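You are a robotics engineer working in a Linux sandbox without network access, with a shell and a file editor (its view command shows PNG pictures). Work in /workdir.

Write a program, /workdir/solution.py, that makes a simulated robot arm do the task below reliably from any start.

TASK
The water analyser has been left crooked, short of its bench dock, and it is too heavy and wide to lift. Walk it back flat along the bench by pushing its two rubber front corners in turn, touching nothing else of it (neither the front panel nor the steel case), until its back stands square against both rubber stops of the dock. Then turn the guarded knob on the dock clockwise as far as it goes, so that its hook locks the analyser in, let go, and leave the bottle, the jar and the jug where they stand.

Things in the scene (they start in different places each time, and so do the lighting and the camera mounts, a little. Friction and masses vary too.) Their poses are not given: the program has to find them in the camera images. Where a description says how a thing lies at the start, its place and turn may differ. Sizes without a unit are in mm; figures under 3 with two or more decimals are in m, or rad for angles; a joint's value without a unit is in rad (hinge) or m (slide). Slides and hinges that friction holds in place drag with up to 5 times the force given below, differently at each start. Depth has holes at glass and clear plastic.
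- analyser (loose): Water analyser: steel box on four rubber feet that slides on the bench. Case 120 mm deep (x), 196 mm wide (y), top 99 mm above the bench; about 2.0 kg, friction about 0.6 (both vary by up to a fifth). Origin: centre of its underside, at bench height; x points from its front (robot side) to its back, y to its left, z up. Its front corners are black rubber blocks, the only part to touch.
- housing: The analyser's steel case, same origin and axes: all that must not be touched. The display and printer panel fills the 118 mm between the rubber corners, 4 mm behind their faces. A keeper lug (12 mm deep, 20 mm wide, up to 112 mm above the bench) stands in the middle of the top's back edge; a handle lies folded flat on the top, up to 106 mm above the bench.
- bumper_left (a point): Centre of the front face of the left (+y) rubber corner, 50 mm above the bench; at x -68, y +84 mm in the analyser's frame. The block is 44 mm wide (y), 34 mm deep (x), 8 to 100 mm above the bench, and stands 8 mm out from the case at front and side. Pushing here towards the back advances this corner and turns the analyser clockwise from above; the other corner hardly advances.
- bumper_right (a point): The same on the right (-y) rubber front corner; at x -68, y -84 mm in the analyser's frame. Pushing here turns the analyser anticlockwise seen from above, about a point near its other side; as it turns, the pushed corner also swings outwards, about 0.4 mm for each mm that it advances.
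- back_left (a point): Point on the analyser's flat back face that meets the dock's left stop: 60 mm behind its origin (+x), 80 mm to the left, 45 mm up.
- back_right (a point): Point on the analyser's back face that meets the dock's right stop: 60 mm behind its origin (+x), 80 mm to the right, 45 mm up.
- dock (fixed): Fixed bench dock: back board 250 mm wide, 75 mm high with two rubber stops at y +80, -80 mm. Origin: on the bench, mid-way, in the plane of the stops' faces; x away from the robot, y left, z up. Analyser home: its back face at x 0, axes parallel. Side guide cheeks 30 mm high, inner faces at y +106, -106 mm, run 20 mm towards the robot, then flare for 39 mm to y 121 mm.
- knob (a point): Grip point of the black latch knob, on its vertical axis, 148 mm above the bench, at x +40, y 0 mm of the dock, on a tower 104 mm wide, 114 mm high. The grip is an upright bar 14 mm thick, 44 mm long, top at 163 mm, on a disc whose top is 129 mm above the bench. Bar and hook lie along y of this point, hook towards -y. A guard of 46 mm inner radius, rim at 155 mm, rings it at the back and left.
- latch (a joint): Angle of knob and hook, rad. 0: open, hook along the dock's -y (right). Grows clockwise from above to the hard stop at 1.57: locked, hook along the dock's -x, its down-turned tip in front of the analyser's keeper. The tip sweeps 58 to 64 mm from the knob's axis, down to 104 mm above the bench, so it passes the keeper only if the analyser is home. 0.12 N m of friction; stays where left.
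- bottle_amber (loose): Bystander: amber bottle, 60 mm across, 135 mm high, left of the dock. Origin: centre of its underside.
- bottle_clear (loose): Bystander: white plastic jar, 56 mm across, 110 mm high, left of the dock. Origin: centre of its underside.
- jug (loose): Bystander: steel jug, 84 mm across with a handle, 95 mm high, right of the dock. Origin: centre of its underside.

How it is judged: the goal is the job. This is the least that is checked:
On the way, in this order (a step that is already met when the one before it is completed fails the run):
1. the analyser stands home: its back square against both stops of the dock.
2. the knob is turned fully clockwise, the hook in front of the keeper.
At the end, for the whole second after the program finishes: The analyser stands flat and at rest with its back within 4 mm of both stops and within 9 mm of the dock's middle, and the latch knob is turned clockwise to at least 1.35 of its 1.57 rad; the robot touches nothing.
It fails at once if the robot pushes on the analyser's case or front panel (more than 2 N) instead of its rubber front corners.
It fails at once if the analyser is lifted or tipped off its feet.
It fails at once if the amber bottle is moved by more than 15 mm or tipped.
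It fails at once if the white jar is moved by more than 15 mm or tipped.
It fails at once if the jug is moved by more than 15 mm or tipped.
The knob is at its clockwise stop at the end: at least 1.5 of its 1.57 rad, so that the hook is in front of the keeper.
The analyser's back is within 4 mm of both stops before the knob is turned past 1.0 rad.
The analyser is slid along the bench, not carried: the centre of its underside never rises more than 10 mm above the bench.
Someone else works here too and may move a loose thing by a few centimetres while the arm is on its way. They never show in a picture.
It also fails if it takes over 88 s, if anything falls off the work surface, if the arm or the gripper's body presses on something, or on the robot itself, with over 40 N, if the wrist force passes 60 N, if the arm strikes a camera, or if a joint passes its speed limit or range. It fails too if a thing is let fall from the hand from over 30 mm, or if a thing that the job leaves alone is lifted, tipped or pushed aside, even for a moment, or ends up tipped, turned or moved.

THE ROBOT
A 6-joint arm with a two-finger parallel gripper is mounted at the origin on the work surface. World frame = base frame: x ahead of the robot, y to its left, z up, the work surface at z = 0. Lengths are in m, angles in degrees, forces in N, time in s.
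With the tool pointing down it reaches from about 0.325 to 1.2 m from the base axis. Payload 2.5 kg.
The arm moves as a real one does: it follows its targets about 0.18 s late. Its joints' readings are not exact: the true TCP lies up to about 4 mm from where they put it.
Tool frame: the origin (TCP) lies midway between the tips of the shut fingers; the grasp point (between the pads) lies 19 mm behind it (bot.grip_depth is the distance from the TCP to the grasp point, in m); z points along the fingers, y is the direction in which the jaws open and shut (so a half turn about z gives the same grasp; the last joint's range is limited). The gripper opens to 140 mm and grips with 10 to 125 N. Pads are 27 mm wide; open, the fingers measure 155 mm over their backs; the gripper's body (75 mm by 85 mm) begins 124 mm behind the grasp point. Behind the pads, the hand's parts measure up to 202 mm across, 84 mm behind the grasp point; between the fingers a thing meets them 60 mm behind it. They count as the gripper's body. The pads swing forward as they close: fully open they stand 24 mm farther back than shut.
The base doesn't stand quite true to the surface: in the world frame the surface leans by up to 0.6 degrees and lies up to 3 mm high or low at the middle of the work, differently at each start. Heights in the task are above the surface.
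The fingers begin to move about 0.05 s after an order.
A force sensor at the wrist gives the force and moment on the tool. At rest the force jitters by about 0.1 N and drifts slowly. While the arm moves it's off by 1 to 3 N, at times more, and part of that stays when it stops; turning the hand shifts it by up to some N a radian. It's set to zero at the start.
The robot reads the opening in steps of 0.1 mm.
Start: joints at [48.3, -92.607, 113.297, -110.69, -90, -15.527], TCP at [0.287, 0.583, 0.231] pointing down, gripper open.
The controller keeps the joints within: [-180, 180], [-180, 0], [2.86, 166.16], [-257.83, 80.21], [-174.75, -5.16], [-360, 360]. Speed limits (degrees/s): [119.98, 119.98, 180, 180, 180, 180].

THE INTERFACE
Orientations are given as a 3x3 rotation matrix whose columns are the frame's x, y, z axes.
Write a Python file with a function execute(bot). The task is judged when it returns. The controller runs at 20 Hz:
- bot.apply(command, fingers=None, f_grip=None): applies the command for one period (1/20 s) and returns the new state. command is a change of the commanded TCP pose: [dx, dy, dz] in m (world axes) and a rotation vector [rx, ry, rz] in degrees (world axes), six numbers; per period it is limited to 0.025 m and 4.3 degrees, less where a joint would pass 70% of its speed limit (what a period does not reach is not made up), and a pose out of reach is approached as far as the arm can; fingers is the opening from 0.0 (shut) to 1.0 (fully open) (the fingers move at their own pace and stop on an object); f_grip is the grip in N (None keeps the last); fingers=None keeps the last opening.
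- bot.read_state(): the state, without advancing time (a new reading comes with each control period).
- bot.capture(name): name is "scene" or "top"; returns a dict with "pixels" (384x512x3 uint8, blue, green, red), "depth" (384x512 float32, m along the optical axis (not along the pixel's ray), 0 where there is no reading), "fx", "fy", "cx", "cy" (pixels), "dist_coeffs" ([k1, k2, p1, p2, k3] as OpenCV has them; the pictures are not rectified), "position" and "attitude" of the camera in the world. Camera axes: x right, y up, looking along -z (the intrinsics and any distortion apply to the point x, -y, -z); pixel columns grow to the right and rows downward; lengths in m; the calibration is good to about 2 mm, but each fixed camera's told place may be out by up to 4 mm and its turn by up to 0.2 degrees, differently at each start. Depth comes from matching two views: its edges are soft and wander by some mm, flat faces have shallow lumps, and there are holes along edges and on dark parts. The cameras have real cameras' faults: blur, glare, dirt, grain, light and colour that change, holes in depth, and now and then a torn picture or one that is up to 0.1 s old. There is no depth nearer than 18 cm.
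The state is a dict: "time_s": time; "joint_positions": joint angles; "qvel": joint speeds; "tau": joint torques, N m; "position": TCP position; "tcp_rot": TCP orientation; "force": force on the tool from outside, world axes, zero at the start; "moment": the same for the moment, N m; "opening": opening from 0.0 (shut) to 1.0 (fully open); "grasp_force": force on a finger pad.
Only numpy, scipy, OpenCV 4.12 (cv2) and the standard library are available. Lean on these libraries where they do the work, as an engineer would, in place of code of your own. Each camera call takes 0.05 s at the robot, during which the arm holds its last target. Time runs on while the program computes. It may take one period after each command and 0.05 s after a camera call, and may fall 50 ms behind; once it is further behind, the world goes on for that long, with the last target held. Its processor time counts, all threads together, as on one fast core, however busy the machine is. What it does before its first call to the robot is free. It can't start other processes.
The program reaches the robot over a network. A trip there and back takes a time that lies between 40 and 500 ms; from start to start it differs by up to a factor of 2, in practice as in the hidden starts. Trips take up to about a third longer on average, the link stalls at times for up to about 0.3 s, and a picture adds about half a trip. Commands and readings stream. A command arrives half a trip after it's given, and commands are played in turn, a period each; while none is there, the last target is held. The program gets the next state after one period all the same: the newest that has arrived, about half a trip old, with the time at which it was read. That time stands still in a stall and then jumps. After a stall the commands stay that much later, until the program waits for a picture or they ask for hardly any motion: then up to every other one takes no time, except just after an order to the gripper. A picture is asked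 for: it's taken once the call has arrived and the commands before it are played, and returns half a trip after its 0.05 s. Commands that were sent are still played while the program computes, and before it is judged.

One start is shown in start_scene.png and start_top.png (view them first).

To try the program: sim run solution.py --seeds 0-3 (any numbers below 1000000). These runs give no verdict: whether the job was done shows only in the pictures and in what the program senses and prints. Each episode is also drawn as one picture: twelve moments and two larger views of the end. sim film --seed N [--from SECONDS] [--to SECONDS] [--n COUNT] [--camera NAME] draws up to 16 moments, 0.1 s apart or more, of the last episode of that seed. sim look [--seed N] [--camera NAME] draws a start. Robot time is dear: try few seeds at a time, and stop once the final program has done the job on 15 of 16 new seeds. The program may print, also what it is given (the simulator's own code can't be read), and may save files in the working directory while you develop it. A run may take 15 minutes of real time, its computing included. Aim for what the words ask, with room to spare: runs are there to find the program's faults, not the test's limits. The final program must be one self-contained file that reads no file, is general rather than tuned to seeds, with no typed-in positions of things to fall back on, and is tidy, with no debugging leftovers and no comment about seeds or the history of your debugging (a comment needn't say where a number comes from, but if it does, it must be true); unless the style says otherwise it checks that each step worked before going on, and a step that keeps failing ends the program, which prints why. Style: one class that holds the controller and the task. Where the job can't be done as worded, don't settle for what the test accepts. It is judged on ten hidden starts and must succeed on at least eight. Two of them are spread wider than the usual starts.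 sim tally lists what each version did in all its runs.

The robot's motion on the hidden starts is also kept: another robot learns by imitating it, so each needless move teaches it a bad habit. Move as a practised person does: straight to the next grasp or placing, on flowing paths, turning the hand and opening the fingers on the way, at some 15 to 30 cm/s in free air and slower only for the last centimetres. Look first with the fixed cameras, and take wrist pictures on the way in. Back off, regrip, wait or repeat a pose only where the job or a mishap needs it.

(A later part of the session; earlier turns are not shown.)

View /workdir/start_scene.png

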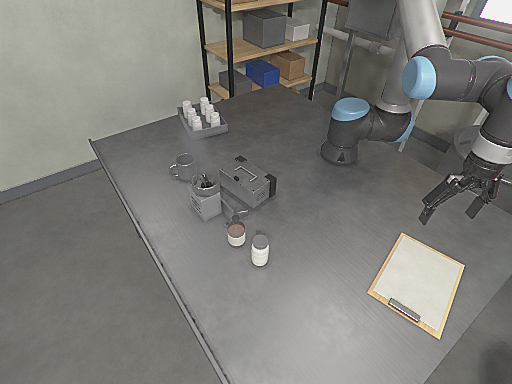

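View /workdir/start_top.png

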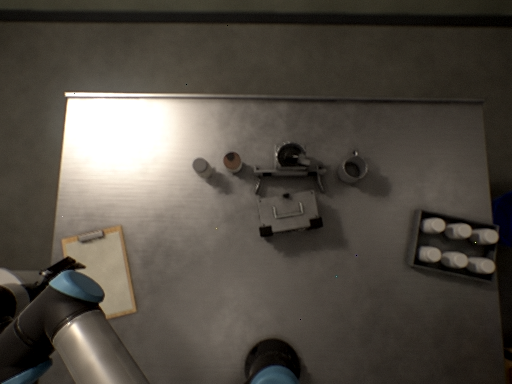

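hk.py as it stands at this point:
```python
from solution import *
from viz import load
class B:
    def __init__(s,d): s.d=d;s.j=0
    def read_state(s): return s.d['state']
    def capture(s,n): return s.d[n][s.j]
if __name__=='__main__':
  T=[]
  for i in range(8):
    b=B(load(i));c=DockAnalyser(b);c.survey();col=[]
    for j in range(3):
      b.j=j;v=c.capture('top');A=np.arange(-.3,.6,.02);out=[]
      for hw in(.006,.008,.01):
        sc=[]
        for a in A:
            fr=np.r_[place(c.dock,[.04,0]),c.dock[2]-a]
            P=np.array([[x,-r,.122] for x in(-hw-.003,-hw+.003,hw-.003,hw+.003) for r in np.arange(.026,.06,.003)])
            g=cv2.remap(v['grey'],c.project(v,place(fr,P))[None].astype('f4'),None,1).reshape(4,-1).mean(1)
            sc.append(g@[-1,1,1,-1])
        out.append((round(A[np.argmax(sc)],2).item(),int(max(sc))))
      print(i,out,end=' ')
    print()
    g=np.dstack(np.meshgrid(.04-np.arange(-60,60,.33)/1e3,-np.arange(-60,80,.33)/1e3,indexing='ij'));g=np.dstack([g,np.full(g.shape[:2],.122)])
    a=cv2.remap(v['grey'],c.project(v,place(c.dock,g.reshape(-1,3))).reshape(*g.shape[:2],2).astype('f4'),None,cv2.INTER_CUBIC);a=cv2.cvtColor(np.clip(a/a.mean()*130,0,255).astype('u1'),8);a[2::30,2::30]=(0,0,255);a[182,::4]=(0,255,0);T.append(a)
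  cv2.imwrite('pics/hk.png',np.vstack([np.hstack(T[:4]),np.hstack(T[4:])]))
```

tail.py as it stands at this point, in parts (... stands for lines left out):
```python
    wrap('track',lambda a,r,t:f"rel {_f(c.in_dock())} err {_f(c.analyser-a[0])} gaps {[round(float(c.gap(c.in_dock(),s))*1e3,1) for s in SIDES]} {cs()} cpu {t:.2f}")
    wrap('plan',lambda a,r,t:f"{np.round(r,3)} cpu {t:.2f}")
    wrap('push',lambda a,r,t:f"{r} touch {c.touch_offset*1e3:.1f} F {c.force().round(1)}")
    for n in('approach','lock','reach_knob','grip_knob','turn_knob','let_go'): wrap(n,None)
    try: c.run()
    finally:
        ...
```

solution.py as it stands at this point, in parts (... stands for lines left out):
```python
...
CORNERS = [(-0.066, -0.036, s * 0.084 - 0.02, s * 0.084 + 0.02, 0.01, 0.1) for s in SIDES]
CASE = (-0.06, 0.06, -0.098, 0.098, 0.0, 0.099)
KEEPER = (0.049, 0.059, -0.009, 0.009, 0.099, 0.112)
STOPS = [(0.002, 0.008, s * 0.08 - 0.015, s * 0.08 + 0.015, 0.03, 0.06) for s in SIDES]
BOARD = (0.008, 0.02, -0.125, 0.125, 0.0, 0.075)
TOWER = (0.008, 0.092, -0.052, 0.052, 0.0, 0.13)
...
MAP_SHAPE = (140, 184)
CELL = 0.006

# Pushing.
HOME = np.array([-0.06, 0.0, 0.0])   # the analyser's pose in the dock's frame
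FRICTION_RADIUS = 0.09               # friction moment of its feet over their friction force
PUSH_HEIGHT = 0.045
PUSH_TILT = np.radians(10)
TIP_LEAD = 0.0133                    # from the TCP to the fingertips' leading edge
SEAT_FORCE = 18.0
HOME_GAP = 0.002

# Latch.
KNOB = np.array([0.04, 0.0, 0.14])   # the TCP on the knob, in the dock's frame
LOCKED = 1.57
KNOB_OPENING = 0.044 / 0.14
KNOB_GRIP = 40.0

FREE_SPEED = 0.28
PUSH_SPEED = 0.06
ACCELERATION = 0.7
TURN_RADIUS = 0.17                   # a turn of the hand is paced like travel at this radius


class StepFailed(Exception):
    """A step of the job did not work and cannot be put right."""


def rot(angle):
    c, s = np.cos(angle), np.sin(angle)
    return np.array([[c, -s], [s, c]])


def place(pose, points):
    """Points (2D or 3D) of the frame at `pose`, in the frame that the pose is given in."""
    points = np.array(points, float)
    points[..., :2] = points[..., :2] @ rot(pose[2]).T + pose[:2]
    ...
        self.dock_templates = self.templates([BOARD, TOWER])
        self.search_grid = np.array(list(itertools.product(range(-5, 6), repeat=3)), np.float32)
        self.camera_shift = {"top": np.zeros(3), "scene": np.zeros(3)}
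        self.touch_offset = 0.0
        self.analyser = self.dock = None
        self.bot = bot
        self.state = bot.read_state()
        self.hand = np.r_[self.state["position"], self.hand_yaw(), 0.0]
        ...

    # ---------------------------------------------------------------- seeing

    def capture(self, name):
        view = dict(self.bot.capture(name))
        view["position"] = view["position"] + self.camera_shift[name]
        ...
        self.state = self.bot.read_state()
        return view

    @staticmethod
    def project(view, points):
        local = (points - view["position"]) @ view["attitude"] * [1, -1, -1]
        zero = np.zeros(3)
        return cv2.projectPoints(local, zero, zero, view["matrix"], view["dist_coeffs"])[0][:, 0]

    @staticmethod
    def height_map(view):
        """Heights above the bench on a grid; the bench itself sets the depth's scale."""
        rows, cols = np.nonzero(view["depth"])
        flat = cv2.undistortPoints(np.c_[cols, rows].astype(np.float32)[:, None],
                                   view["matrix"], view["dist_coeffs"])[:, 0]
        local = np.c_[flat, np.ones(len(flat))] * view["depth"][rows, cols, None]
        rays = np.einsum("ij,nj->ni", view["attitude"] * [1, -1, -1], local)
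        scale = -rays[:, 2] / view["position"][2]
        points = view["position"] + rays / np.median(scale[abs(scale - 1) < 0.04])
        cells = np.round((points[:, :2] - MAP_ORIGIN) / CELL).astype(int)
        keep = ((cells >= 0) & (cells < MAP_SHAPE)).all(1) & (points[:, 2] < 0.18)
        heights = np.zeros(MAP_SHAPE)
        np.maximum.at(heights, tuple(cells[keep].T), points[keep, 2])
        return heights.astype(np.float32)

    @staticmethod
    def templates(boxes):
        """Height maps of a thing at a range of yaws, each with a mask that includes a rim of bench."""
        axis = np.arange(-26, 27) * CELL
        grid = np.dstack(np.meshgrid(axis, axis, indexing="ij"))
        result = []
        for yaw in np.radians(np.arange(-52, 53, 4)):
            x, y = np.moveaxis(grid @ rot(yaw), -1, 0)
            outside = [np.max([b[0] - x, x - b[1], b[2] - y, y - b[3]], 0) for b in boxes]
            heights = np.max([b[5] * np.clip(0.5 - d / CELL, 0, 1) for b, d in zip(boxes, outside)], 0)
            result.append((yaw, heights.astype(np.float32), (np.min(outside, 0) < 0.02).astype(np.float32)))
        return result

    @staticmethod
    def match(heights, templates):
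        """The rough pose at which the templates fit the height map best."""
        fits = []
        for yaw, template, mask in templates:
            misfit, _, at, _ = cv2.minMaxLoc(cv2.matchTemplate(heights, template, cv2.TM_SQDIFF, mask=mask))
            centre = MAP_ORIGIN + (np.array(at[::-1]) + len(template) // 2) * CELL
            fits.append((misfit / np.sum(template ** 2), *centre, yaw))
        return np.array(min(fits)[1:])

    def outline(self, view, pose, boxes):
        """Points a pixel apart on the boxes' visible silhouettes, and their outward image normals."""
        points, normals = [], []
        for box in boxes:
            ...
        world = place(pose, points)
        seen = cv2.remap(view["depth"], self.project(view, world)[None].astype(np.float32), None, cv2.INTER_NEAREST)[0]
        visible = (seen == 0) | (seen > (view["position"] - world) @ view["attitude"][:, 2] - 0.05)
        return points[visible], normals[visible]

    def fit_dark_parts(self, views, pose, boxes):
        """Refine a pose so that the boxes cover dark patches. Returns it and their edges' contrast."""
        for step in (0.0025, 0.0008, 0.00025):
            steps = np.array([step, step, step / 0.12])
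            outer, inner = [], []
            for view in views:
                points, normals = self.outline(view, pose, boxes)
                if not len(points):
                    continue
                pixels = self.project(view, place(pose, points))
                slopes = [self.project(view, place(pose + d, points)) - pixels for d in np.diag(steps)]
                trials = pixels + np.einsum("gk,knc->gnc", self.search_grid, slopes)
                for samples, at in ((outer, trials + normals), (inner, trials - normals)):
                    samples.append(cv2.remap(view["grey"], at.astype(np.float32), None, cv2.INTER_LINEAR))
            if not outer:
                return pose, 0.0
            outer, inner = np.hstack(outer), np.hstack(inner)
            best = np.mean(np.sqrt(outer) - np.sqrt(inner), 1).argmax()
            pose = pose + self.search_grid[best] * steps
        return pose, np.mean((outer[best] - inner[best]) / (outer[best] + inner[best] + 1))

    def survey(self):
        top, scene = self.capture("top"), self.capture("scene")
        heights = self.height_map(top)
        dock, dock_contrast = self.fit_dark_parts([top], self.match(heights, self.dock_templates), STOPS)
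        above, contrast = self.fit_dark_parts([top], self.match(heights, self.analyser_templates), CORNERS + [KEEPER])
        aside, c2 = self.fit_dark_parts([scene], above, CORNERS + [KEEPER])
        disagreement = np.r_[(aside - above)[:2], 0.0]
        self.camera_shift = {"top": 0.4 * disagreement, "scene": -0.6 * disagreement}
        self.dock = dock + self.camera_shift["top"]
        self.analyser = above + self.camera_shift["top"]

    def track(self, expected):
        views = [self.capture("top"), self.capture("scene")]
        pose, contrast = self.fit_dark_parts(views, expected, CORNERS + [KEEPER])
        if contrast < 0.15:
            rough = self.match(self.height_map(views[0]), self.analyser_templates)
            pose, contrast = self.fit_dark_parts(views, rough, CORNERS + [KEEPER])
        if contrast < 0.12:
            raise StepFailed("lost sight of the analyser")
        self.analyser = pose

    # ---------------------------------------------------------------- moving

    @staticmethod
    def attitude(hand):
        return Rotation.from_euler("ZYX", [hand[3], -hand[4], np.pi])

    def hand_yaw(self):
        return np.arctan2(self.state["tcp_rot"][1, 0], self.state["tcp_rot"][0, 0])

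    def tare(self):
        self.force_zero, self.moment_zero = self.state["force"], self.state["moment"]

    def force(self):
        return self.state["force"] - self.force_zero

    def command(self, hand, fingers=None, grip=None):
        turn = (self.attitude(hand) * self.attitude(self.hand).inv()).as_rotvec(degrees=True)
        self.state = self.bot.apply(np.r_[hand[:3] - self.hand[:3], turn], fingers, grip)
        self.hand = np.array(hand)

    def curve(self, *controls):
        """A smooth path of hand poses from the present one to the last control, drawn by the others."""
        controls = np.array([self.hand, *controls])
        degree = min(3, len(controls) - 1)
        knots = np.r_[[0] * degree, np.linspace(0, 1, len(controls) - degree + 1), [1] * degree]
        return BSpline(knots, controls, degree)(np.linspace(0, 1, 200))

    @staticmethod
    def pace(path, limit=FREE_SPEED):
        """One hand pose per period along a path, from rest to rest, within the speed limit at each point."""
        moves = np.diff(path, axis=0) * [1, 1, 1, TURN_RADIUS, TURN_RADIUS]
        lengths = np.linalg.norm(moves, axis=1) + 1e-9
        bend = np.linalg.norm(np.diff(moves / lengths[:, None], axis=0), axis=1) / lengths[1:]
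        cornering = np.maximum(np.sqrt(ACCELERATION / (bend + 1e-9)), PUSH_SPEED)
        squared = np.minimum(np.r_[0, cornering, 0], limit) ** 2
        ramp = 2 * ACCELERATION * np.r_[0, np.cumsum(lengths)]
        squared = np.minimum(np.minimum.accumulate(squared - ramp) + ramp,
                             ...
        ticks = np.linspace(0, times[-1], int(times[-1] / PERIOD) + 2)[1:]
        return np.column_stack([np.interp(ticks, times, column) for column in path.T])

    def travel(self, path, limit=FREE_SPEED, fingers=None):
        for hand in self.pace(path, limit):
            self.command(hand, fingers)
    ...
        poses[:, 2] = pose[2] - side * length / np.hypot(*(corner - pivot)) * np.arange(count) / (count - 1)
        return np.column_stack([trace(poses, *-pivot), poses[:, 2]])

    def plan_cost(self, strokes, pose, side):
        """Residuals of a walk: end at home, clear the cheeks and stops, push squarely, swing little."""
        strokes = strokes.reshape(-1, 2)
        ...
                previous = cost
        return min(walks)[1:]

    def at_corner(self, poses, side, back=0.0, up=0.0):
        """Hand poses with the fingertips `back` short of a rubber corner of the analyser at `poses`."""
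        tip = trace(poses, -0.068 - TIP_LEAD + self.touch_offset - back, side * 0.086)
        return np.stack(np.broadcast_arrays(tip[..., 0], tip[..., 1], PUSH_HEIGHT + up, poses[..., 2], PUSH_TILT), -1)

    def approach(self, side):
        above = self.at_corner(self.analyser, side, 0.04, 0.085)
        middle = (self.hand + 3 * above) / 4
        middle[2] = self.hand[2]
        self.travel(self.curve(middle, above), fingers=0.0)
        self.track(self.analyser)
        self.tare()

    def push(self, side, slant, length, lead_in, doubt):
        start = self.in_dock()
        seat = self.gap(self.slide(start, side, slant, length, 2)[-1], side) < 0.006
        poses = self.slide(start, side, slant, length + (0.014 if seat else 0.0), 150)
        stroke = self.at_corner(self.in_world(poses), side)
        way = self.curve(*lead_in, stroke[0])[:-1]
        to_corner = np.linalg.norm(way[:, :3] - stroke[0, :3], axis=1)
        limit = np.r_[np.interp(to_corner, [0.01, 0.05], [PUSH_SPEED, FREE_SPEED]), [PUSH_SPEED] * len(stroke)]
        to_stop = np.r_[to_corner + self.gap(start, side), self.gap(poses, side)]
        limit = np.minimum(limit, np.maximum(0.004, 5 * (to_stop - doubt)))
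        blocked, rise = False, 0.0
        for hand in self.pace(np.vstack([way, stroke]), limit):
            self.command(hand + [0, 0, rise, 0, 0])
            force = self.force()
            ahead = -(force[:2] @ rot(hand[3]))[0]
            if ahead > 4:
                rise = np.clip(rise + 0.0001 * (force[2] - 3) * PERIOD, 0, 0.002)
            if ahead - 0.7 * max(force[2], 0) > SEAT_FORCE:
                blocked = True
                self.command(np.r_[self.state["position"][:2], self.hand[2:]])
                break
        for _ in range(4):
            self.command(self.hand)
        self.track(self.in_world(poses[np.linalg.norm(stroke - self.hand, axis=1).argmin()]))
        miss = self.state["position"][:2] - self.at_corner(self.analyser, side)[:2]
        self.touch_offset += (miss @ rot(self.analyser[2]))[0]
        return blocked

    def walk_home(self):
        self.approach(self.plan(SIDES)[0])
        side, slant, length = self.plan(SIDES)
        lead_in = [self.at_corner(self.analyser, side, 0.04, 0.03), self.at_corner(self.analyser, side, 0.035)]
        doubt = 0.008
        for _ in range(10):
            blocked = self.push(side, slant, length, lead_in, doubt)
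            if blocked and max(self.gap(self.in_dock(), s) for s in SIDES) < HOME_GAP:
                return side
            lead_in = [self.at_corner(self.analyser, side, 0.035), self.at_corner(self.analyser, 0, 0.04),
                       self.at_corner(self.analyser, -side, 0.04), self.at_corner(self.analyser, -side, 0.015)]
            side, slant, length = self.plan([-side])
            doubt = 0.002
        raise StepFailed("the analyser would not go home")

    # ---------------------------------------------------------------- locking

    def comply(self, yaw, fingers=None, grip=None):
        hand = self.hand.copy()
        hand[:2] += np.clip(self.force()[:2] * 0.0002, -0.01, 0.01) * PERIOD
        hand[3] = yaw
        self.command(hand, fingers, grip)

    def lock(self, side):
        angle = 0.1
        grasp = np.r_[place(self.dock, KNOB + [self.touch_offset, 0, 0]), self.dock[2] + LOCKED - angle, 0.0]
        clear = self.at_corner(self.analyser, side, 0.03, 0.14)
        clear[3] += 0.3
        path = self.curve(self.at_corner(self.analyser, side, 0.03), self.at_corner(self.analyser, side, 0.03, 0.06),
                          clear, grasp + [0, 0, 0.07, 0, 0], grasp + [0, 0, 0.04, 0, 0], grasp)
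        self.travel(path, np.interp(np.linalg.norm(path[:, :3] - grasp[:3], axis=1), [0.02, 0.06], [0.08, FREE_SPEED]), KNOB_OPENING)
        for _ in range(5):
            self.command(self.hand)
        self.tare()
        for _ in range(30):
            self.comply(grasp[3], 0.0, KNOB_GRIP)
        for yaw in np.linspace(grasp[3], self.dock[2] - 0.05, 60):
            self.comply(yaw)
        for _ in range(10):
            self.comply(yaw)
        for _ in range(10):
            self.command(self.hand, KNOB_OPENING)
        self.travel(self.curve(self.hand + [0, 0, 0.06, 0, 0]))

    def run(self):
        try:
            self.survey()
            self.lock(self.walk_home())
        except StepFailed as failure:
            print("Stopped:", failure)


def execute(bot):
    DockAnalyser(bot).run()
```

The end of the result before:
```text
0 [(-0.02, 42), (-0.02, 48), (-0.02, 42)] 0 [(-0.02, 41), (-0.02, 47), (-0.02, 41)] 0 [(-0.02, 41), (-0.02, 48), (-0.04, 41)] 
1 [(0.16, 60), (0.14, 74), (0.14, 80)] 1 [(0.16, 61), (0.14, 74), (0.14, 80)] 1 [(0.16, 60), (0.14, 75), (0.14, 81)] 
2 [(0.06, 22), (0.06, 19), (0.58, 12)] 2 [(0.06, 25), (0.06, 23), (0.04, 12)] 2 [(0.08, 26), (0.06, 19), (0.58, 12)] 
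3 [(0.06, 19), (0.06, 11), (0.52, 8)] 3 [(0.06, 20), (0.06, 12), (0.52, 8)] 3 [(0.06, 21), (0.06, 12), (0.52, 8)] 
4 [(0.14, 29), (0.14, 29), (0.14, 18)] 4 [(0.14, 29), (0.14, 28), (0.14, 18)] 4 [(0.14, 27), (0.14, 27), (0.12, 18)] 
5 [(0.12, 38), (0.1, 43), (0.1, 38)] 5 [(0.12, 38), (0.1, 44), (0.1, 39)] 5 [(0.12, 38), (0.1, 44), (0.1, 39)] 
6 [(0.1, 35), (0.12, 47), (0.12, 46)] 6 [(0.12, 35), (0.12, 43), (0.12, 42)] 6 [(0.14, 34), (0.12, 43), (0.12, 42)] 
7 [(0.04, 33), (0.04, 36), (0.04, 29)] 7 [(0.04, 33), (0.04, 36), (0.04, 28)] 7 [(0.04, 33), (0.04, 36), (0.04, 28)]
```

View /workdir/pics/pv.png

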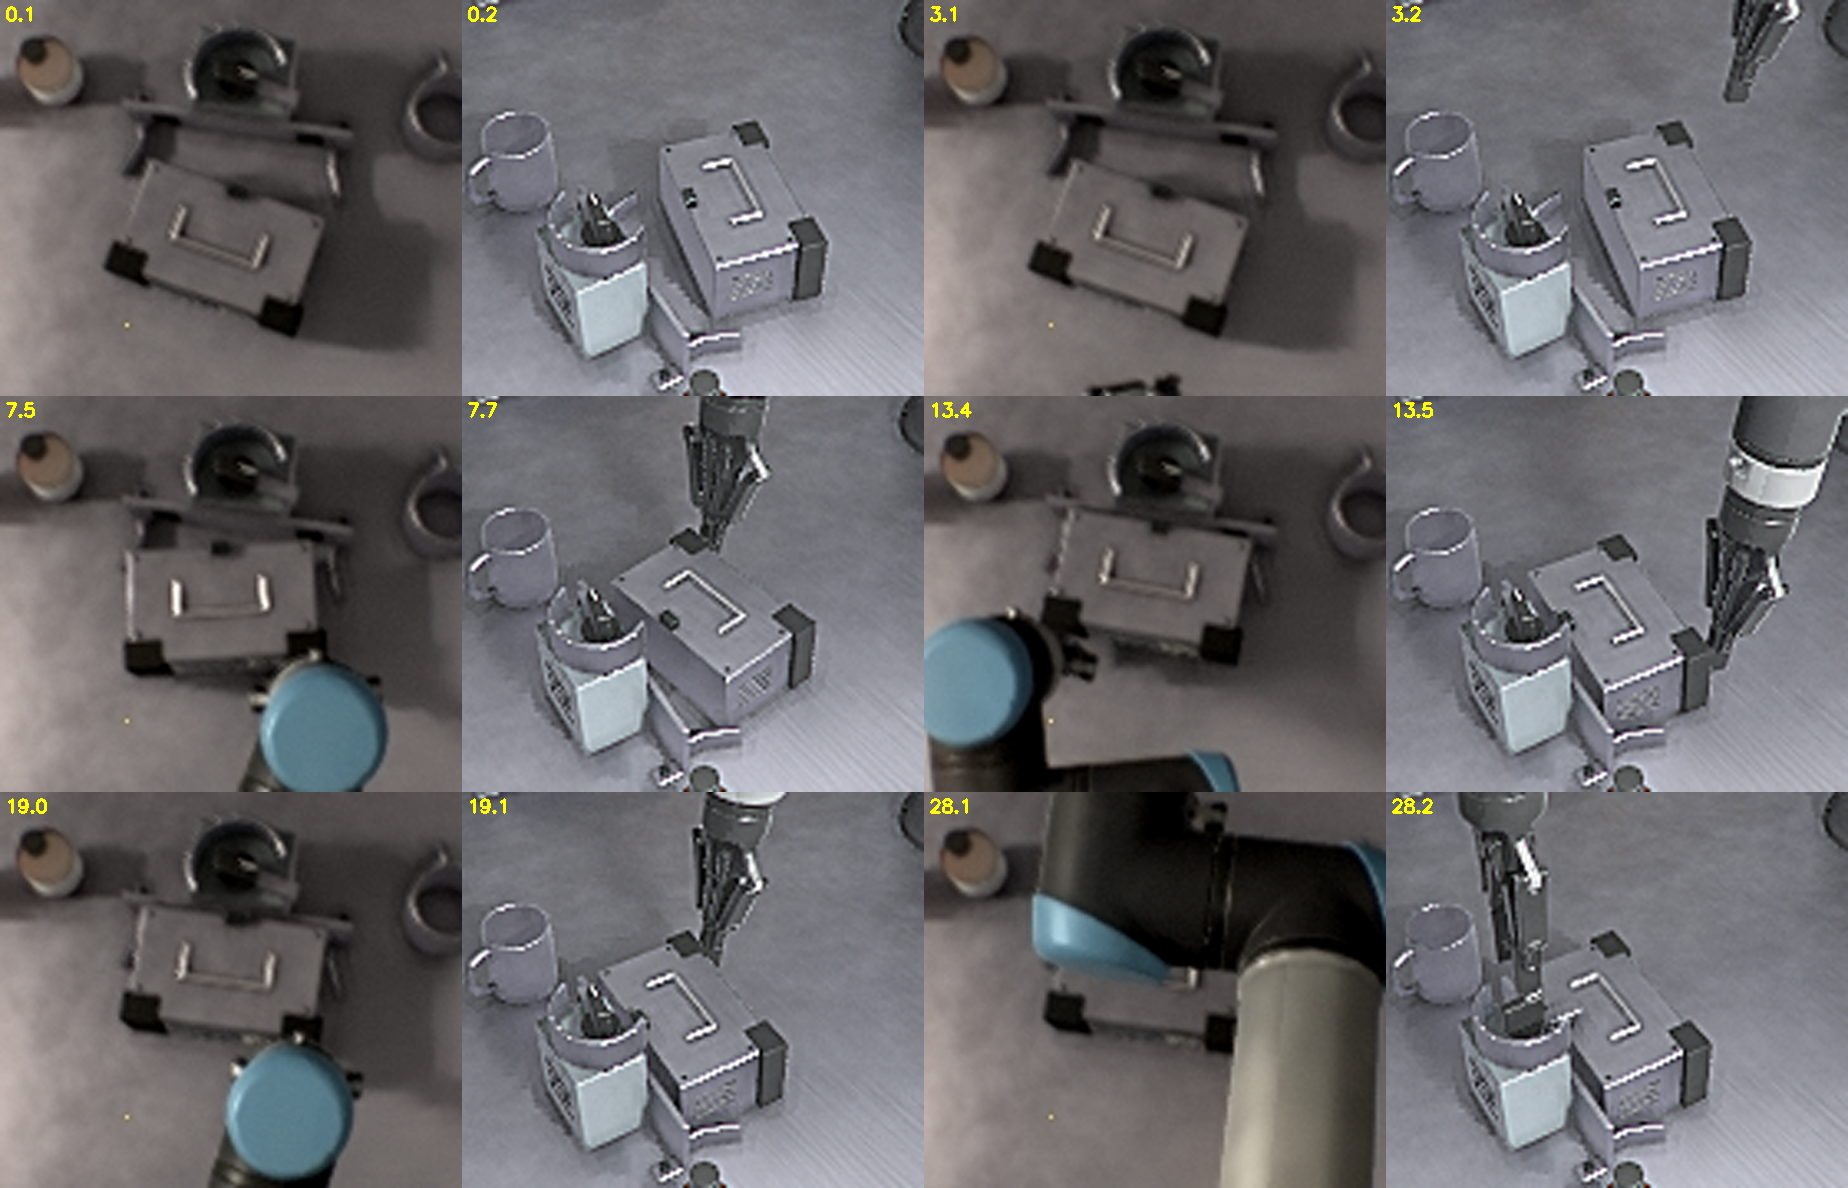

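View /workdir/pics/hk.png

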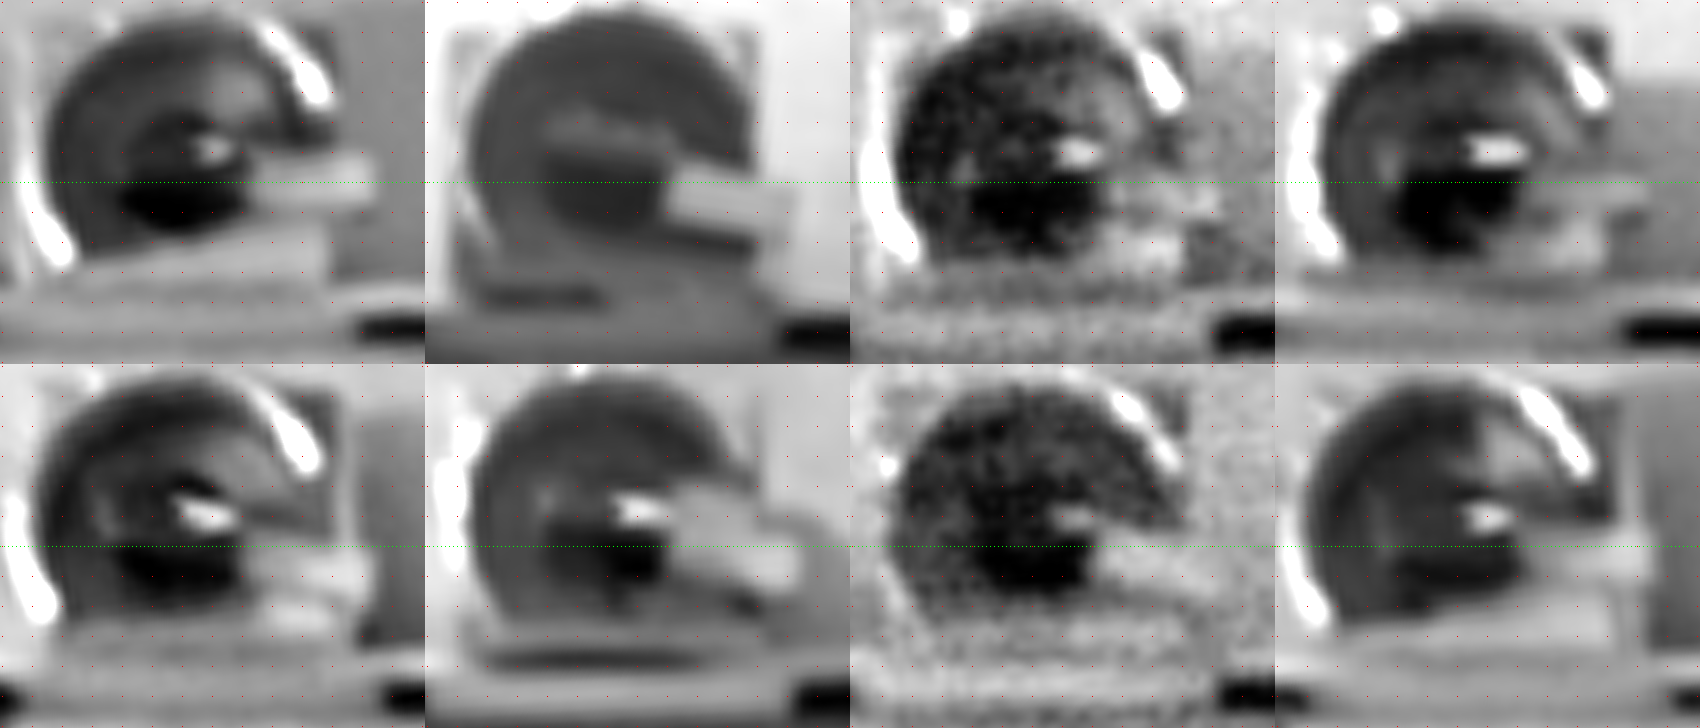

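```bash
cd /workdir; python3 - <<'E'
s=open('solution.py').read()
def cut(a,b,new):
    global s
    i=s.index(a);j=s.index(b,i);s=s[:i]+new+s[j:]
s=s.replace("STOPS = [(0.002, 0.008,","STOPS = [(0.001, 0.007,")
s=s.replace("STOPS = [","DARK_PARTS = CORNERS + [KEEPER]\nSTOPS = [")
cut("# Pushing.","class StepFailed",'''# Pushing.
HOME = np.array([-0.06, 0.0, 0.0])   # the analyser's pose in the dock's frame
HOME_GAP = 0.002                     # largest gap to a stop that counts as home
FRICTION_RADIUS = 0.09               # friction moment of the feet over their friction force
PUSH_HEIGHT = 0.043
PUSH_TILT = np.radians(10)           # keeps all but the fingertips off the analyser
TIP_LEAD = 0.0133                    # from the TCP to the fingertips' leading edge
ARM_GIVE = 0.0012                    # how far the arm yields while it slides the analyser
STAND_OFF = 0.035                    # room left in front of the analyser between pushes
HOVER = 0.085                        # height above a push that clears the analyser's top
TOUCH_FORCE = 3.5
BLOCKED_FORCE = 17.0

# Latch.
KNOB_X = 0.04
KNOB_HEIGHT = 0.14                   # of the TCP
KNOB_OPENING = 0.044 / 0.14
KNOB_GRIP = 40.0
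LOCKED = 1.57
STOP_TORQUE = 1.05

# Pace.
FREE_SPEED = 0.28
PUSH_SPEED = 0.08
TOUCH_SPEED = 0.016
SEAT_SPEED = 0.006
KNOB_SPEED = 1.1
ACCELERATION = 0.7
TURN_RADIUS = 0.17                   # a turn of the hand is paced like travel at this radius


''')
cut("        self.touch_offset = 0.0","        self.bot = bot",'''        self.touch_offset = 0.0      # how much farther the arm finds a corner than the cameras do
        self.touch_doubt = 0.008     # how far short of a corner the fingertips start to feel for it
        self.analyser = self.dock = self.latch = self.clear_score = None
''')
cut("    def capture","    @staticmethod",'''    def capture(self, name, count=1):
        """A view from a camera; of several pictures it takes the median, which drops grain and tears."""
        pictures = [self.bot.capture(name) for _ in range(count)]
        self.state = self.bot.read_state()
        view = dict(pictures[-1])
        view["position"] = view["position"] + self.camera_shift[name]
        view["matrix"] = np.array([[view["fx"], 0, view["cx"]], [0, view["fy"], view["cy"]], [0, 0, 1]])
        greys = [cv2.cvtColor(p["pixels"].astype(np.float32), cv2.COLOR_BGR2GRAY) for p in pictures]
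        view["grey"] = cv2.GaussianBlur(np.median(greys, 0), (0, 0), 0.6)
        return view

''')
s=s.replace('''"""Points a pixel apart on the boxes' visible silhouettes, and their outward image normals."""''','''"""Points a pixel apart on the boxes' silhouettes, their outward image normals, and which are in view."""''')
s=s.replace("return points[visible], normals[visible]","return points, normals, visible")
cut("    def fit_dark_parts","    # ---------------------------------------------------------------- moving",'''    def fit_dark_parts(self, views, pose, boxes):
        """Refine a pose so that the boxes cover dark patches. Returns it and a score: the contrast seen."""
        for step in (0.0025, 0.0008, 0.00025):
            steps = np.array([step, step, step / 0.12])
            outer, inner = [], []
            for view in views:
                points, normals, visible = self.outline(view, pose, boxes)
                pixels = self.project(view, place(pose, points))
                slopes = [self.project(view, place(pose + d, points)) - pixels for d in np.diag(steps)]
                trials = pixels + np.einsum("gk,knc->gnc", self.search_grid, slopes)
                for samples, at in ((outer, trials + normals), (inner, trials - normals)):
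                    samples.append(visible * cv2.remap(view["grey"], at.astype(np.float32), None, cv2.INTER_LINEAR))
            outer, inner = np.hstack(outer), np.hstack(inner)
            best = np.mean(np.sqrt(outer) - np.sqrt(inner), 1).argmax()
            pose = pose + self.search_grid[best] * steps
        return pose, np.mean((outer[best] - inner[best]) / (outer[best] + inner[best] + 1))

    def hook_angle(self, view):
        """The latch angle at which the hook shows best as a light bar."""
        strips = [(x, -r, 0.122) for x in (-0.0095, -0.0035, 0.0035, 0.0095) for r in np.linspace(0.026, 0.059, 12)]

        def contrast(angle):
            pixels = self.project(view, place(np.r_[trace(self.dock, KNOB_X, 0), self.dock[2] - angle], strips))
            greys = cv2.remap(view["grey"], pixels.reshape(4, -1, 2).astype(np.float32), None, cv2.INTER_LINEAR)
            return greys.mean(1) @ [-1, 1, 1, -1]

        return max(np.arange(0, 0.4, 0.02), key=contrast)

    def survey(self):
        """Find the dock, the latch and the analyser, and bring the two cameras into agreement."""
        for _ in range(3):
            top = self.capture("top", 3)
            heights = self.height_map(top)
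            self.dock, dock_score = self.fit_dark_parts([top], self.match(heights, self.dock_templates), STOPS)
            rough = self.match(heights, self.analyser_templates)
            self.analyser, self.clear_score = self.fit_dark_parts([top], rough, DARK_PARTS)
            if min(dock_score, self.clear_score) > 0.12 and np.linalg.norm((self.in_dock() - HOME)[:2]) < 0.25:
                break
        else:
            raise StepFailed("cannot find the dock with the analyser in front of it")
        self.latch = self.hook_angle(top)
        aside, score = self.fit_dark_parts([self.capture("scene")], self.analyser, DARK_PARTS)
        if score > 0.1 and abs(aside[2] - self.analyser[2]) < 0.04:
            disagreement = (aside - self.analyser) * [1, 1, 0]
            self.camera_shift = {"top": 0.4 * disagreement, "scene": -0.6 * disagreement}
            self.dock += self.camera_shift["top"]
            self.analyser += self.camera_shift["top"]

    def track(self, expected):
        """Find the analyser again. A poor or surprising sighting must be confirmed by another."""
        for _ in range(4):
            top = self.capture("top")
            pose, score = self.fit_dark_parts([top], expected, DARK_PARTS)
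            if score < 0.65 * self.clear_score:
                views = [top, self.capture("scene")]
                guesses = (expected, self.match(self.height_map(top), self.analyser_templates))
                pose, score = max((self.fit_dark_parts(views, g, DARK_PARTS) for g in guesses), key=lambda f: f[1])
            if score > 0.25 * self.clear_score:
                if (abs(pose - expected) < [0.005, 0.005, 0.05]).all():
                    self.analyser = pose
                    return
                expected = pose
        raise StepFailed("lost sight of the analyser")

''')
cut("    def curve","    def curve",'''    def hold(self, periods, fingers=None):
        for _ in range(periods):
            self.command(self.hand, fingers)

''')
s=s.replace("        squared = np.minimum(np.r_[0, cornering, 0], limit) ** 2","        near_base = 0.62 * np.hypot(path[:, 0], path[:, 1])\n        squared = np.minimum(np.r_[0, cornering, 0], np.minimum(limit, near_base)) ** 2")
s=s.replace("def pace(path, limit=FREE_SPEED)","def pace(path, limit)")
cut("    def travel","    # ------",'''    def travel(self, controls, arrival=FREE_SPEED, fingers=None):
        """Move through free air, easing to the arrival speed. The fingers move once above the analyser's top."""
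        path = self.curve(*controls)
        to_go = np.linalg.norm(path[:, :3] - path[-1, :3], axis=1)
        for hand in self.pace(path, np.minimum(arrival + 7 * to_go, FREE_SPEED)):
            self.command(hand, fingers if hand[2] > CASE[5] else None)
            if np.linalg.norm(self.force()) > 45:
                raise StepFailed("the hand met something on its way")

''')
cut("    def plan_cost","    def at_corner",'''    @staticmethod
    def cheek_room(poses, side):
        """Distance from the analyser's back edge on this side to the guide cheek; negative if it cuts in."""
        x, y = np.moveaxis(trace(poses, 0.06, side * 0.098), -1, 0)
        return np.maximum(np.interp(x, [-0.059, -0.02], [0.121, 0.106]) - side * y, -0.061 - x)

    def plan_cost(self, strokes, pose, side):
        """Residuals of a walk: end at home, clear the cheeks and stops, push squarely, swing little."""
        strokes = strokes.reshape(-1, 2)
        walk = []
        for slant, length in strokes:
            walk.append(self.slide(pose, side, slant, length, 13)[1:])
            pose, side = walk[-1][-1], -side
        walk = np.array(walk)
        ends = walk[:, -1]
        cost = [(pose - HOME) / [0.001, 0.002, 0.01], (strokes[:, 0] - 0.1) / 0.25, ends[:, 2] / 0.15]
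        for s in SIDES:
            cost.append(np.minimum(self.cheek_room(walk, s) - 0.005, 0).ravel() / 0.002)
            cost.append(np.minimum(self.gap(ends, s), 0) / 0.001)
        return np.concatenate(cost)

    def plan(self, sides):
        """The side, slant and length of the first stroke of the best walk home that starts on one of the sides."""
        walks = []
        for side in sides:
            previous = np.inf
            for count in range(1, 7):
                fit = least_squares(self.plan_cost, np.tile([0.1, 0.02], count), args=(self.in_dock(), side),
                                    bounds=(np.tile([-0.3, 0.0], count), np.tile([0.55, 0.14], count)),
                                    x_scale=np.tile([0.3, 0.02], count), ftol=1e-2, max_nfev=15)
                cost = fit.cost + count
                walks.append((cost, side, *fit.x[:2]))
                if fit.cost < 1 or cost > previous:
                    break
                previous = cost
        return min(walks)[1:]

''')
cut("    def approach","def execute",'''    def approach(self, side):
        """Come to hover in front of a corner with the fingers shut, and see whether the analyser has moved."""
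        above = self.at_corner(self.analyser, side, STAND_OFF, HOVER)
        middle = (self.hand + 3 * above) / 4
        middle[2] = self.hand[2]
        self.travel([middle, above], 0.05, fingers=0.0)
        self.track(self.analyser)
        self.tare()

    def touch(self, side):
        """Feel forward for the corner. Returns whether it was met."""
        # The arm sags under a level push, which would wedge the corner down; so it lands slightly rising.
        step = TOUCH_SPEED * PERIOD * np.array([np.cos(self.hand[3]), np.sin(self.hand[3]), 0.2, 0, 0])
        corner = self.at_corner(self.analyser, side)
        for _ in range(int((self.touch_doubt + 0.016) / (TOUCH_SPEED * PERIOD))):
            self.command(self.hand + step)
            past = self.ahead(self.state["position"] - corner[:3])
            if past > -self.touch_doubt - 0.003 and np.linalg.norm(self.force()) > TOUCH_FORCE:
                self.touch_offset += past
                self.touch_doubt = 0.003
                return True
        return False

    def push(self, side, slant, length):
        """Lead the touched corner along its arc, right onto its stop if the stroke ends near it.

        Returns whether the analyser was brought up against something.
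        """
        start = self.in_dock()
        if self.gap(self.slide(start, side, slant, length, 2)[-1], side) < 0.006:
            length += 0.014
        poses = self.slide(start, side, slant, max(length, 0.006), 300)
        stroke = self.at_corner(self.in_world(poses), side, -ARM_GIVE)
        done = min(np.searchsorted(self.ahead(stroke - self.hand), 0), len(poses) - 3)
        poses, stroke = poses[done:], stroke[done:] - stroke[done] + self.hand

        to_stop = self.gap(poses, side) - 0.0015
        to_cheek = np.minimum(*(self.cheek_room(poses, s) for s in SIDES))
        to_go = np.linalg.norm(stroke[:, :2] - stroke[-1, :2], axis=1)
        limit = np.min([SEAT_SPEED + 7 * to_stop, np.maximum(20 * to_cheek, 0.012), 0.02 + 8 * to_go], 0)
        rise, blocked = 0.0, False
        for hand in self.pace(stroke, np.clip(limit, SEAT_SPEED, PUSH_SPEED)):
            at = np.linalg.norm(stroke - hand, axis=1).argmin()
            rise = np.clip(rise + 0.00007 * (self.force()[2] - 3) * PERIOD, -0.0015, 0.0015)
            self.command(hand + [0, 0, rise, 0, 0])
            if to_stop[at] < 0:
                self.let_arm_catch_up()
            blocked = self.blocked()
            if blocked:
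                self.command(np.r_[self.state["position"][:2], self.hand[2] - 0.0005, self.hand[3:]])
                break
        self.hold(1 if blocked else 4)
        self.track(self.in_world(poses[np.linalg.norm((stroke - self.hand)[:, :2], axis=1).argmin()]))
        return blocked

    def blocked(self):
        """Whether the push is harder than the feet's friction explains, the fingertips' load on them included."""
        force = self.force()
        return -self.ahead(force) - 0.65 * max(force[2], 0) > BLOCKED_FORCE

    def let_arm_catch_up(self):
        """Keep the target from running far ahead of the arm, which bounds the force when the link is late."""
        for _ in range(8):
            if self.blocked() or self.ahead(self.hand[:3] - self.state["position"]) < 0.0033:
                return
            self.hold(1)

    def walk_home(self):
        """Push the corners in turn until the analyser is against both stops. Returns the side pushed last."""
        self.approach(self.plan(SIDES)[0])
        side, slant, length = self.plan(SIDES)
        way = [(side, STAND_OFF, HOVER), (side, STAND_OFF)]
        for _ in range(10):
            self.travel([self.at_corner(self.analyser, *w) for w in way + [(side, self.touch_doubt)]], TOUCH_SPEED)
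            if not self.touch(side):
                self.track(self.analyser)
            elif self.push(side, slant, length) and max(self.gap(self.in_dock(), s) for s in SIDES) < HOME_GAP:
                return side
            way = [(side, STAND_OFF), (0, STAND_OFF), (-side, STAND_OFF), (-side, 0.015)]
            side, slant, length = self.plan([-side])
        raise StepFailed("the analyser would not go home")

    # ---------------------------------------------------------------- locking

    def comply(self, turn=0.0):
        """One period gripping the knob and turning it clockwise, giving way to sideways force."""
        shift = np.clip(self.force()[:2] * 0.0002, -0.01, 0.01) * PERIOD
        self.command(self.hand + np.r_[shift, 0, -turn, 0], 0.0, KNOB_GRIP)

    def latch_at(self, yaw):
        """The latch angle when the hand that holds the knob has this yaw."""
        return self.dock[2] + np.pi / 2 - yaw

    def reach_knob(self, side):
        """From the corner pushed last, over the analyser and down astride the knob's bar."""
        felt = self.touch_offset - self.gap(self.in_dock(), side)
        grasp = np.r_[trace(self.dock, KNOB_X + felt, 0), KNOB_HEIGHT, self.dock[2] + np.pi / 2 - self.latch, 0]
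        self.travel([self.at_corner(self.analyser, side, 0.025),
                     self.at_corner(self.analyser, side, 0.025, 0.06),
                     self.at_corner(self.analyser, side, 0.025, 0.13) + [0, 0, 0, 0.3, 0],
                     grasp + [0, 0, 0.07, 0, 0], grasp + [0, 0, 0.04, 0, 0], grasp], 0.02, KNOB_OPENING)
        self.hold(2)
        self.tare()

    def grip_knob(self):
        """Close on the bar and let it centre the hand. Returns whether the bar is held."""
        for _ in range(30):
            self.comply()
            held = self.state["grasp_force"] > KNOB_GRIP / 2 and 0.008 < self.state["opening"] * 0.14 < 0.02
            if held and np.linalg.norm(self.force()[:2]) < 15:
                return True
        return False

    def turn_knob(self):
        """Turn clockwise until the knob resists. Returns whether that was at its locked stop."""
        speed = 0.0
        for _ in range(160):
            to_go = LOCKED - self.latch_at(self.hand[3])
            ease = np.interp(np.linalg.norm(self.force()[:2]), [10, 30], [1, 0.1])
            speed = min(speed + 5 * PERIOD, ease * KNOB_SPEED, max(0.2, 5 * to_go))
            self.comply(speed * PERIOD)
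            if (self.state["moment"] - self.moment_zero)[2] > STOP_TORQUE:
                return self.latch_at(self.hand_yaw()) > LOCKED - 0.05
            if to_go < -0.3:
                break
        return False

    def turn_knob_back(self):
        for turn in np.diff(np.linspace(self.latch_at(self.hand[3]), self.latch, 40)):
            self.comply(turn)

    def let_go(self):
        for _ in range(30):
            self.hold(1, KNOB_OPENING)
            if self.state["opening"] > KNOB_OPENING / 2:
                self.travel([self.hand + [0, 0, 0.055, 0, 0]])
                return
        raise StepFailed("the fingers would not open")

    # ---------------------------------------------------------------- the job

    def run(self):
        try:
            self.survey()
            for _ in range(2):
                self.reach_knob(self.walk_home())
                held = self.grip_knob()
                locked = held and self.turn_knob()
                if held and not locked:
                    self.turn_knob_back()
                self.let_go()
                if locked:
                    print("The analyser is docked and locked.")
                    return
            raise StepFailed("the knob would not turn to its stop" if held else "could not grip the knob")
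        except StepFailed as failure:
            print("Stopped:", failure)


''')
s=s.replace("    def command(self",'''    def ahead(self, vectors):
        """The vectors' component along the hand's heading."""
        return vectors[..., :2] @ rot(self.hand[3])[:, 0]

    def command(self''')
open('solution.py','w').write(s)
E
sed -i "s/for n in('approach',/for n in('approach','touch',/" tail.py
cat > pl.py <<'E'
from hk import *
import time
c=DockAnalyser(B(load(0)));c.dock=np.zeros(3);rng=np.random.default_rng(0)
for k in range(40):
    c.analyser=p=np.array([rng.uniform(-.18,-.11),rng.uniform(-.04,.04),rng.uniform(-.4,.4)])
    if min(c.cheek_room(p,s) for s in SIDES)<0: continue
    sides=SIDES;out=[];room=1;tm=0
    for i in range(9):
        t=time.process_time();side,sl,L=c.plan(sides);tm=max(tm,time.process_time()-t);P=c.slide(c.analyser,side,sl,L,200)
        if c.gap(P[-1],side)<.006: P=c.slide(c.analyser,side,sl,L+.014,200);P=P[:max(1,(c.gap(P,side)>0).sum())]
        room=min(room,*(c.cheek_room(P,s).min() for s in SIDES));c.analyser=P[-1];sides=[-side];out.append(f"{'RL'[side>0]}{L*1e3:.0f}/{sl:.2f}>{P[-1,2]*57:.0f}")
        if max(c.gap(P[-1],s) for s in SIDES)<.002:break
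    print(np.round(p*[1e3,1e3,57]),'room %.1f y %.1f mingap %.1f t %.2f'%(room*1e3,c.analyser[1]*1e3,1e3*min(c.gap(P[-1],s) for s in SIDES),tm),*out)
E
python3 pl.py; cat solution.py tail.py > dev.py; sim run dev.py --seeds 0-2
```

```text
[-135.  -18.  -21.] room 1.0 y 3.2 mingap -1.4 t 0.07 R98/0.47>2 L8/0.33>0
[-179.   25.   19.] room 3.5 y 1.9 mingap 0.3 t 0.08 L140/0.28>-19 R67/0.17>0
[-138.   18.    2.] room 3.6 y 1.6 mingap 0.3 t 0.07 L76/0.20>-19 R67/0.12>0
[-115.   25.  -23.] room 1.1 y -2.8 mingap -2.1 t 0.05 R51/-0.30>-7 L26/0.31>-15 R47/-0.20>-1
[-168.   29.    2.] room 1.3 y 2.3 mingap -2.0 t 0.09 L75/0.48>-15 R86/0.05>11 L36/-0.15>1
[-159.   -6.  -22.] room 2.6 y -1.3 mingap -1.1 t 0.11 R102/0.31>5 L45/0.07>-9 R27/-0.17>-0
[-171.   14.    7.] room 0.3 y 3.0 mingap -2.7 t 0.08 L77/0.35>-13 R85/0.09>13 L41/-0.13>1
[-137.   -9.   23.] room 2.7 y 1.2 mingap -1.0 t 0.08 L86/0.10>-2 R35/0.12>9 L28/-0.18>0
[-111.   15.    7.] room 2.0 y 0.9 mingap -0.6 t 0.07 L49/0.47>-4 R25/0.10>3 L11/-0.06>0
[-132.   -9.  -17.] room 0.8 y 2.6 mingap -2.3 t 0.08 R97/0.17>12 L38/-0.13>1
[-129.    2.   -9.] room 2.2 y -1.6 mingap -1.4 t 0.07 R51/0.16>6 L50/0.10>-10 R31/-0.16>-1
[-146.   31.   20.] room -2.8 y -2.6 mingap -1.2 t 0.03 L111/0.55>-3 R9/0.20>-0
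[-155.    6.   -8.] room 1.0 y -2.4 mingap -2.1 t 0.09 R64/0.16>10 L74/0.21>-12 R37/-0.14>-1
[-138.  -13.   -5.] room 3.6 y -1.7 mingap 0.4 t 0.06 R82/0.12>19 L65/0.13>-0
[-118.  -22.    6.] room 3.4 y -1.1 mingap 0.2 t 0.05 R49/0.32>18 L62/0.00>0
[-174.   27.   13.] room 2.1 y 1.7 mingap -1.4 t 0.10 L99/0.47>-10 R64/0.07>10 L31/-0.16>1
[-163.   30.  -20.] room 3.0 y 1.3 mingap 0.2 t 0.10 R77/-0.11>3 L71/0.29>-16 R55/0.05>0
[-156.  -28.   -2.] room 2.6 y -1.3 mingap -1.1 t 0.08 R72/0.49>14 L75/0.04>-9 R28/-0.17>-0
[-124.  -22.  -20.] room -3.4 y 0.6 mingap -2.6 t 0.03 R88/0.51>-1
[-152.  -24.  -19.] room 1.8 y -2.7 mingap 0.1 t 0.06 R111/0.41>8 L32/0.23>-0
[-139.  -16.    8.] room -0.4 y 3.5 mingap -3.1 t 0.10 L42/0.02>-5 R64/0.26>14 L45/-0.12>1
[-166.   35.   -6.] room 2.0 y 1.8 mingap 0.3 t 0.09 R36/-0.11>5 L91/0.41>-18 R63/0.15>0
[-173.   10.   19.] room 2.1 y 1.6 mingap -1.4 t 0.12 L106/0.33>-8 R59/0.09>10 L31/-0.16>1
[-149.   36.   -0.] room 1.9 y 1.7 mingap 0.3 t 0.08 L85/0.42>-21 R73/0.15>-0
[-150.   10.   23.] room -0.3 y -3.4 mingap -3.1 t 0.08 L124/0.19>-14 R43/-0.11>-1
[-114.   -3.   12.] room 3.3 y 0.8 mingap -0.7 t 0.05 L49/0.12>-2 R30/0.10>7 L23/-0.19>0
[-145.    2.   13.] room 2.2 y 1.6 mingap -1.4 t 0.10 L72/0.23>-7 R54/0.08>10 L31/-0.16>1
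[-151.   19.   10.] room 3.6 y 1.6 mingap 0.0 t 0.07 L101/0.20>-19 R65/0.12>0
[-115.   37.  -22.] room 1.5 y 0.5 mingap 0.0 t 0.05 L32/0.49>-29 R97/-0.14>-0
[-120.   38.   21.] room -21.3 y 16.0 mingap -9.5 t 0.03 L67/0.55>7 R0/-0.30>7 L25/0.54>3
[-170.   38.   18.] room 0.3 y 2.4 mingap 0.2 t 0.07 L127/0.48>-11 R40/0.23>0
[-122.   -2.  -12.] room 3.9 y -1.4 mingap 0.1 t 0.06 R82/-0.01>12 L42/0.07>-0
[-142.   -5.   20.] room 2.2 y 1.5 mingap -1.3 t 0.11 L82/0.17>-3 R42/0.11>10 L30/-0.15>1
[-177.   19.    5.] room 0.4 y -2.9 mingap -2.6 t 0.11 L52/0.21>-9 R56/0.10>7 L68/0.21>-13 R42/-0.13>-1
[-178.   18.  -22.] room -0.8 y -3.8 mingap -3.4 t 0.11 R103/0.07>8 L75/0.22>-15 R45/-0.11>-1
[-127.    1.   20.] room 1.7 y -1.9 mingap -1.7 t 0.05 L99/0.07>-10 R33/-0.15>-1
[-175.   27.  -20.] room 3.5 y 1.4 mingap 0.0 t 0.14 R82/0.01>4 L79/0.29>-17 R58/0.07>0
seed 0: ran (18.78 s, 0.38 s of it while the program computed)
  peaks (forces smoothed over 0.04 s; joint_speed as a share of its limit): {'wrist_N': 56.07, 'joint_speed': 0.38}
  printed:
     0.76 survey dock [618.6 -51.5  -8.7] rel [-122.7    9.4    8.3] shift [-4.1 -1.9  0. ] [0.4, 0.36, 0.17] latch 0.00 cpu 0.23
     0.76 plan [1.    0.126 0.074] cpu 0.07
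     3.55 track rel [-122.7    9.2    8.3] err [ 0.  -0.3  0. ] gaps [74.9, 51.8] [0.36] cpu 0.02
     3.55 approach None
     3.55 plan [1.    0.121 0.074] cpu 0.07
     5.44 touch True
     7.20 track rel [-81.    2.8 -12.5] err [ 2.2 -0.3  0.5] gaps [5.1, 39.8] [0.28] cpu 0.02
     7.20 push False touch 2.4 F [-6.5  4.3 -1.1]
     7.20 plan [-1.     0.011  0.042] cpu 0.00
     8.96 touch True
    11.19 track rel [-61.1   1.5   0. ] err [-0.6  0.8  0.4] gaps [1.2, 1.1] [0.24] cpu 0.02
    11.19 push True touch 0.9 F [-20.    6.3  13.4]
    13.80 reach_knob None
    14.09 grip_knob True
    16.24 turn_knob True
    17.09 let_go None
    The analyser is docked and locked.
    tag 0.42034
seed 1: ran (23.01 s, 0.37 s of it while the program computed)
  peaks (forces smoothed over 0.04 s; joint_speed as a share of its limit): {'wrist_N': 47.36, 'joint_speed': 0.34}
  printed:
     0.78 survey dock [670.9  42.4   7.6] rel [-136.1   -1.4   -3. ] shift [ 2.9 -0.6  0. ] [0.41, 0.35, 0.15] latch 0.18 cpu 0.23
     0.78 plan [-1.     0.201  0.046] cpu 0.07
     4.08 track rel [-136.2   -1.6   -3.1] err [ 0.  -0.3 -0.1] gaps [71.9, 80.6] [0.33] cpu 0.02
     4.08 approach None
     4.08 plan [-1.     0.205  0.047] cpu 0.07
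     5.92 touch True
     7.18 track rel [-107.6    5.4    9.2] err [ 2.5  0.3 -0.8] gaps [61.1, 35.5] [0.39] cpu 0.02
     7.18 push False touch 1.3 F [-5.6 -3.5 -3.2]
     7.18 plan [1.    0.094 0.062] cpu 0.01
     8.98 touch True
    11.24 track rel [-73.8   2.2  -8.7] err [0.2 0.  0.5] gaps [2.4, 26.7] [0.31] cpu 0.03
    11.24 push True touch 0.3 F [-15.   -2.    7.8]
    11.24 plan [-1.    -0.048  0.029] cpu 0.00
    13.14 touch True
    14.96 track rel [-60.5   2.7  -0.1] err [-0.2  2.3  0.4] gaps [0.4, 0.6] [0.26] cpu 0.02
    14.96 push True touch 1.2 F [-17.4   0.8  10. ]
    17.46 reach_knob None
    17.81 grip_knob True
    20.56 turn_knob True
    21.36 let_go None
    The analyser is docked and locked.
    tag 0.41556
seed 2: ran (22.6 s, 0.36 s of it while the program computed)
  peaks (forces smoothed over 0.04 s; joint_speed as a share of its limit): {'wrist_N': 43.26, 'joint_speed': 0.36}
  printed:
     0.76 survey dock [652.5   8.8  -6.9] rel [-127.5    5.7  -15.6] shift [-1.1  3.6 -0. ] [0.59, 0.45, 0.25] latch 0.08 cpu 0.23
     0.76 plan [-1.     0.111  0.064] cpu 0.06
     3.95 track rel [-127.5    5.9  -15.8] err [ 0.   0.3 -0.1] gaps [48.0, 91.5] [0.43] cpu 0.02
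     3.95 approach None
     3.95 plan [-1.     0.107  0.064] cpu 0.06
     5.63 touch True
     7.24 track rel [-91.7   5.4   2.2] err [ 1.4 -0.5 -0.6] gaps [34.8, 28.7] [0.44] cpu 0.02
     7.24 push False touch -0.7 F [-8.7 -0.6 -2.3]
     7.24 plan [1.    0.114 0.035] cpu 0.01
     8.99 touch True
    10.80 track rel [-73.3   2.4  -8. ] err [-0.5  0.3  0.1] gaps [2.8, 24.9] [0.45] cpu 0.02
    10.80 push True touch -2.3 F [-15.    1.8   8.1]
    10.80 plan [-1.    -0.024  0.027] cpu 0.00
    12.75 touch True
    14.21 track rel [-60.7   2.7  -0.4] err [1.  1.4 0.4] gaps [0.0, 1.3] [0.42] cpu 0.02
    14.21 push True touch -0.8 F [-14.8   3.1   7.2]
    16.76 reach_knob None
    17.06 grip_knob True
    19.86 turn_knob True
    20.81 let_go None
    The analyser is docked and locked.
    tag 0.41254
seed 0 drawn, picture: /workdir/pics/film_13_0.png
seed 1 drawn, picture: /workdir/pics/film_13_1.png
seed 2 drawn, picture: /workdir/pics/film_13_2.png
3 run
```

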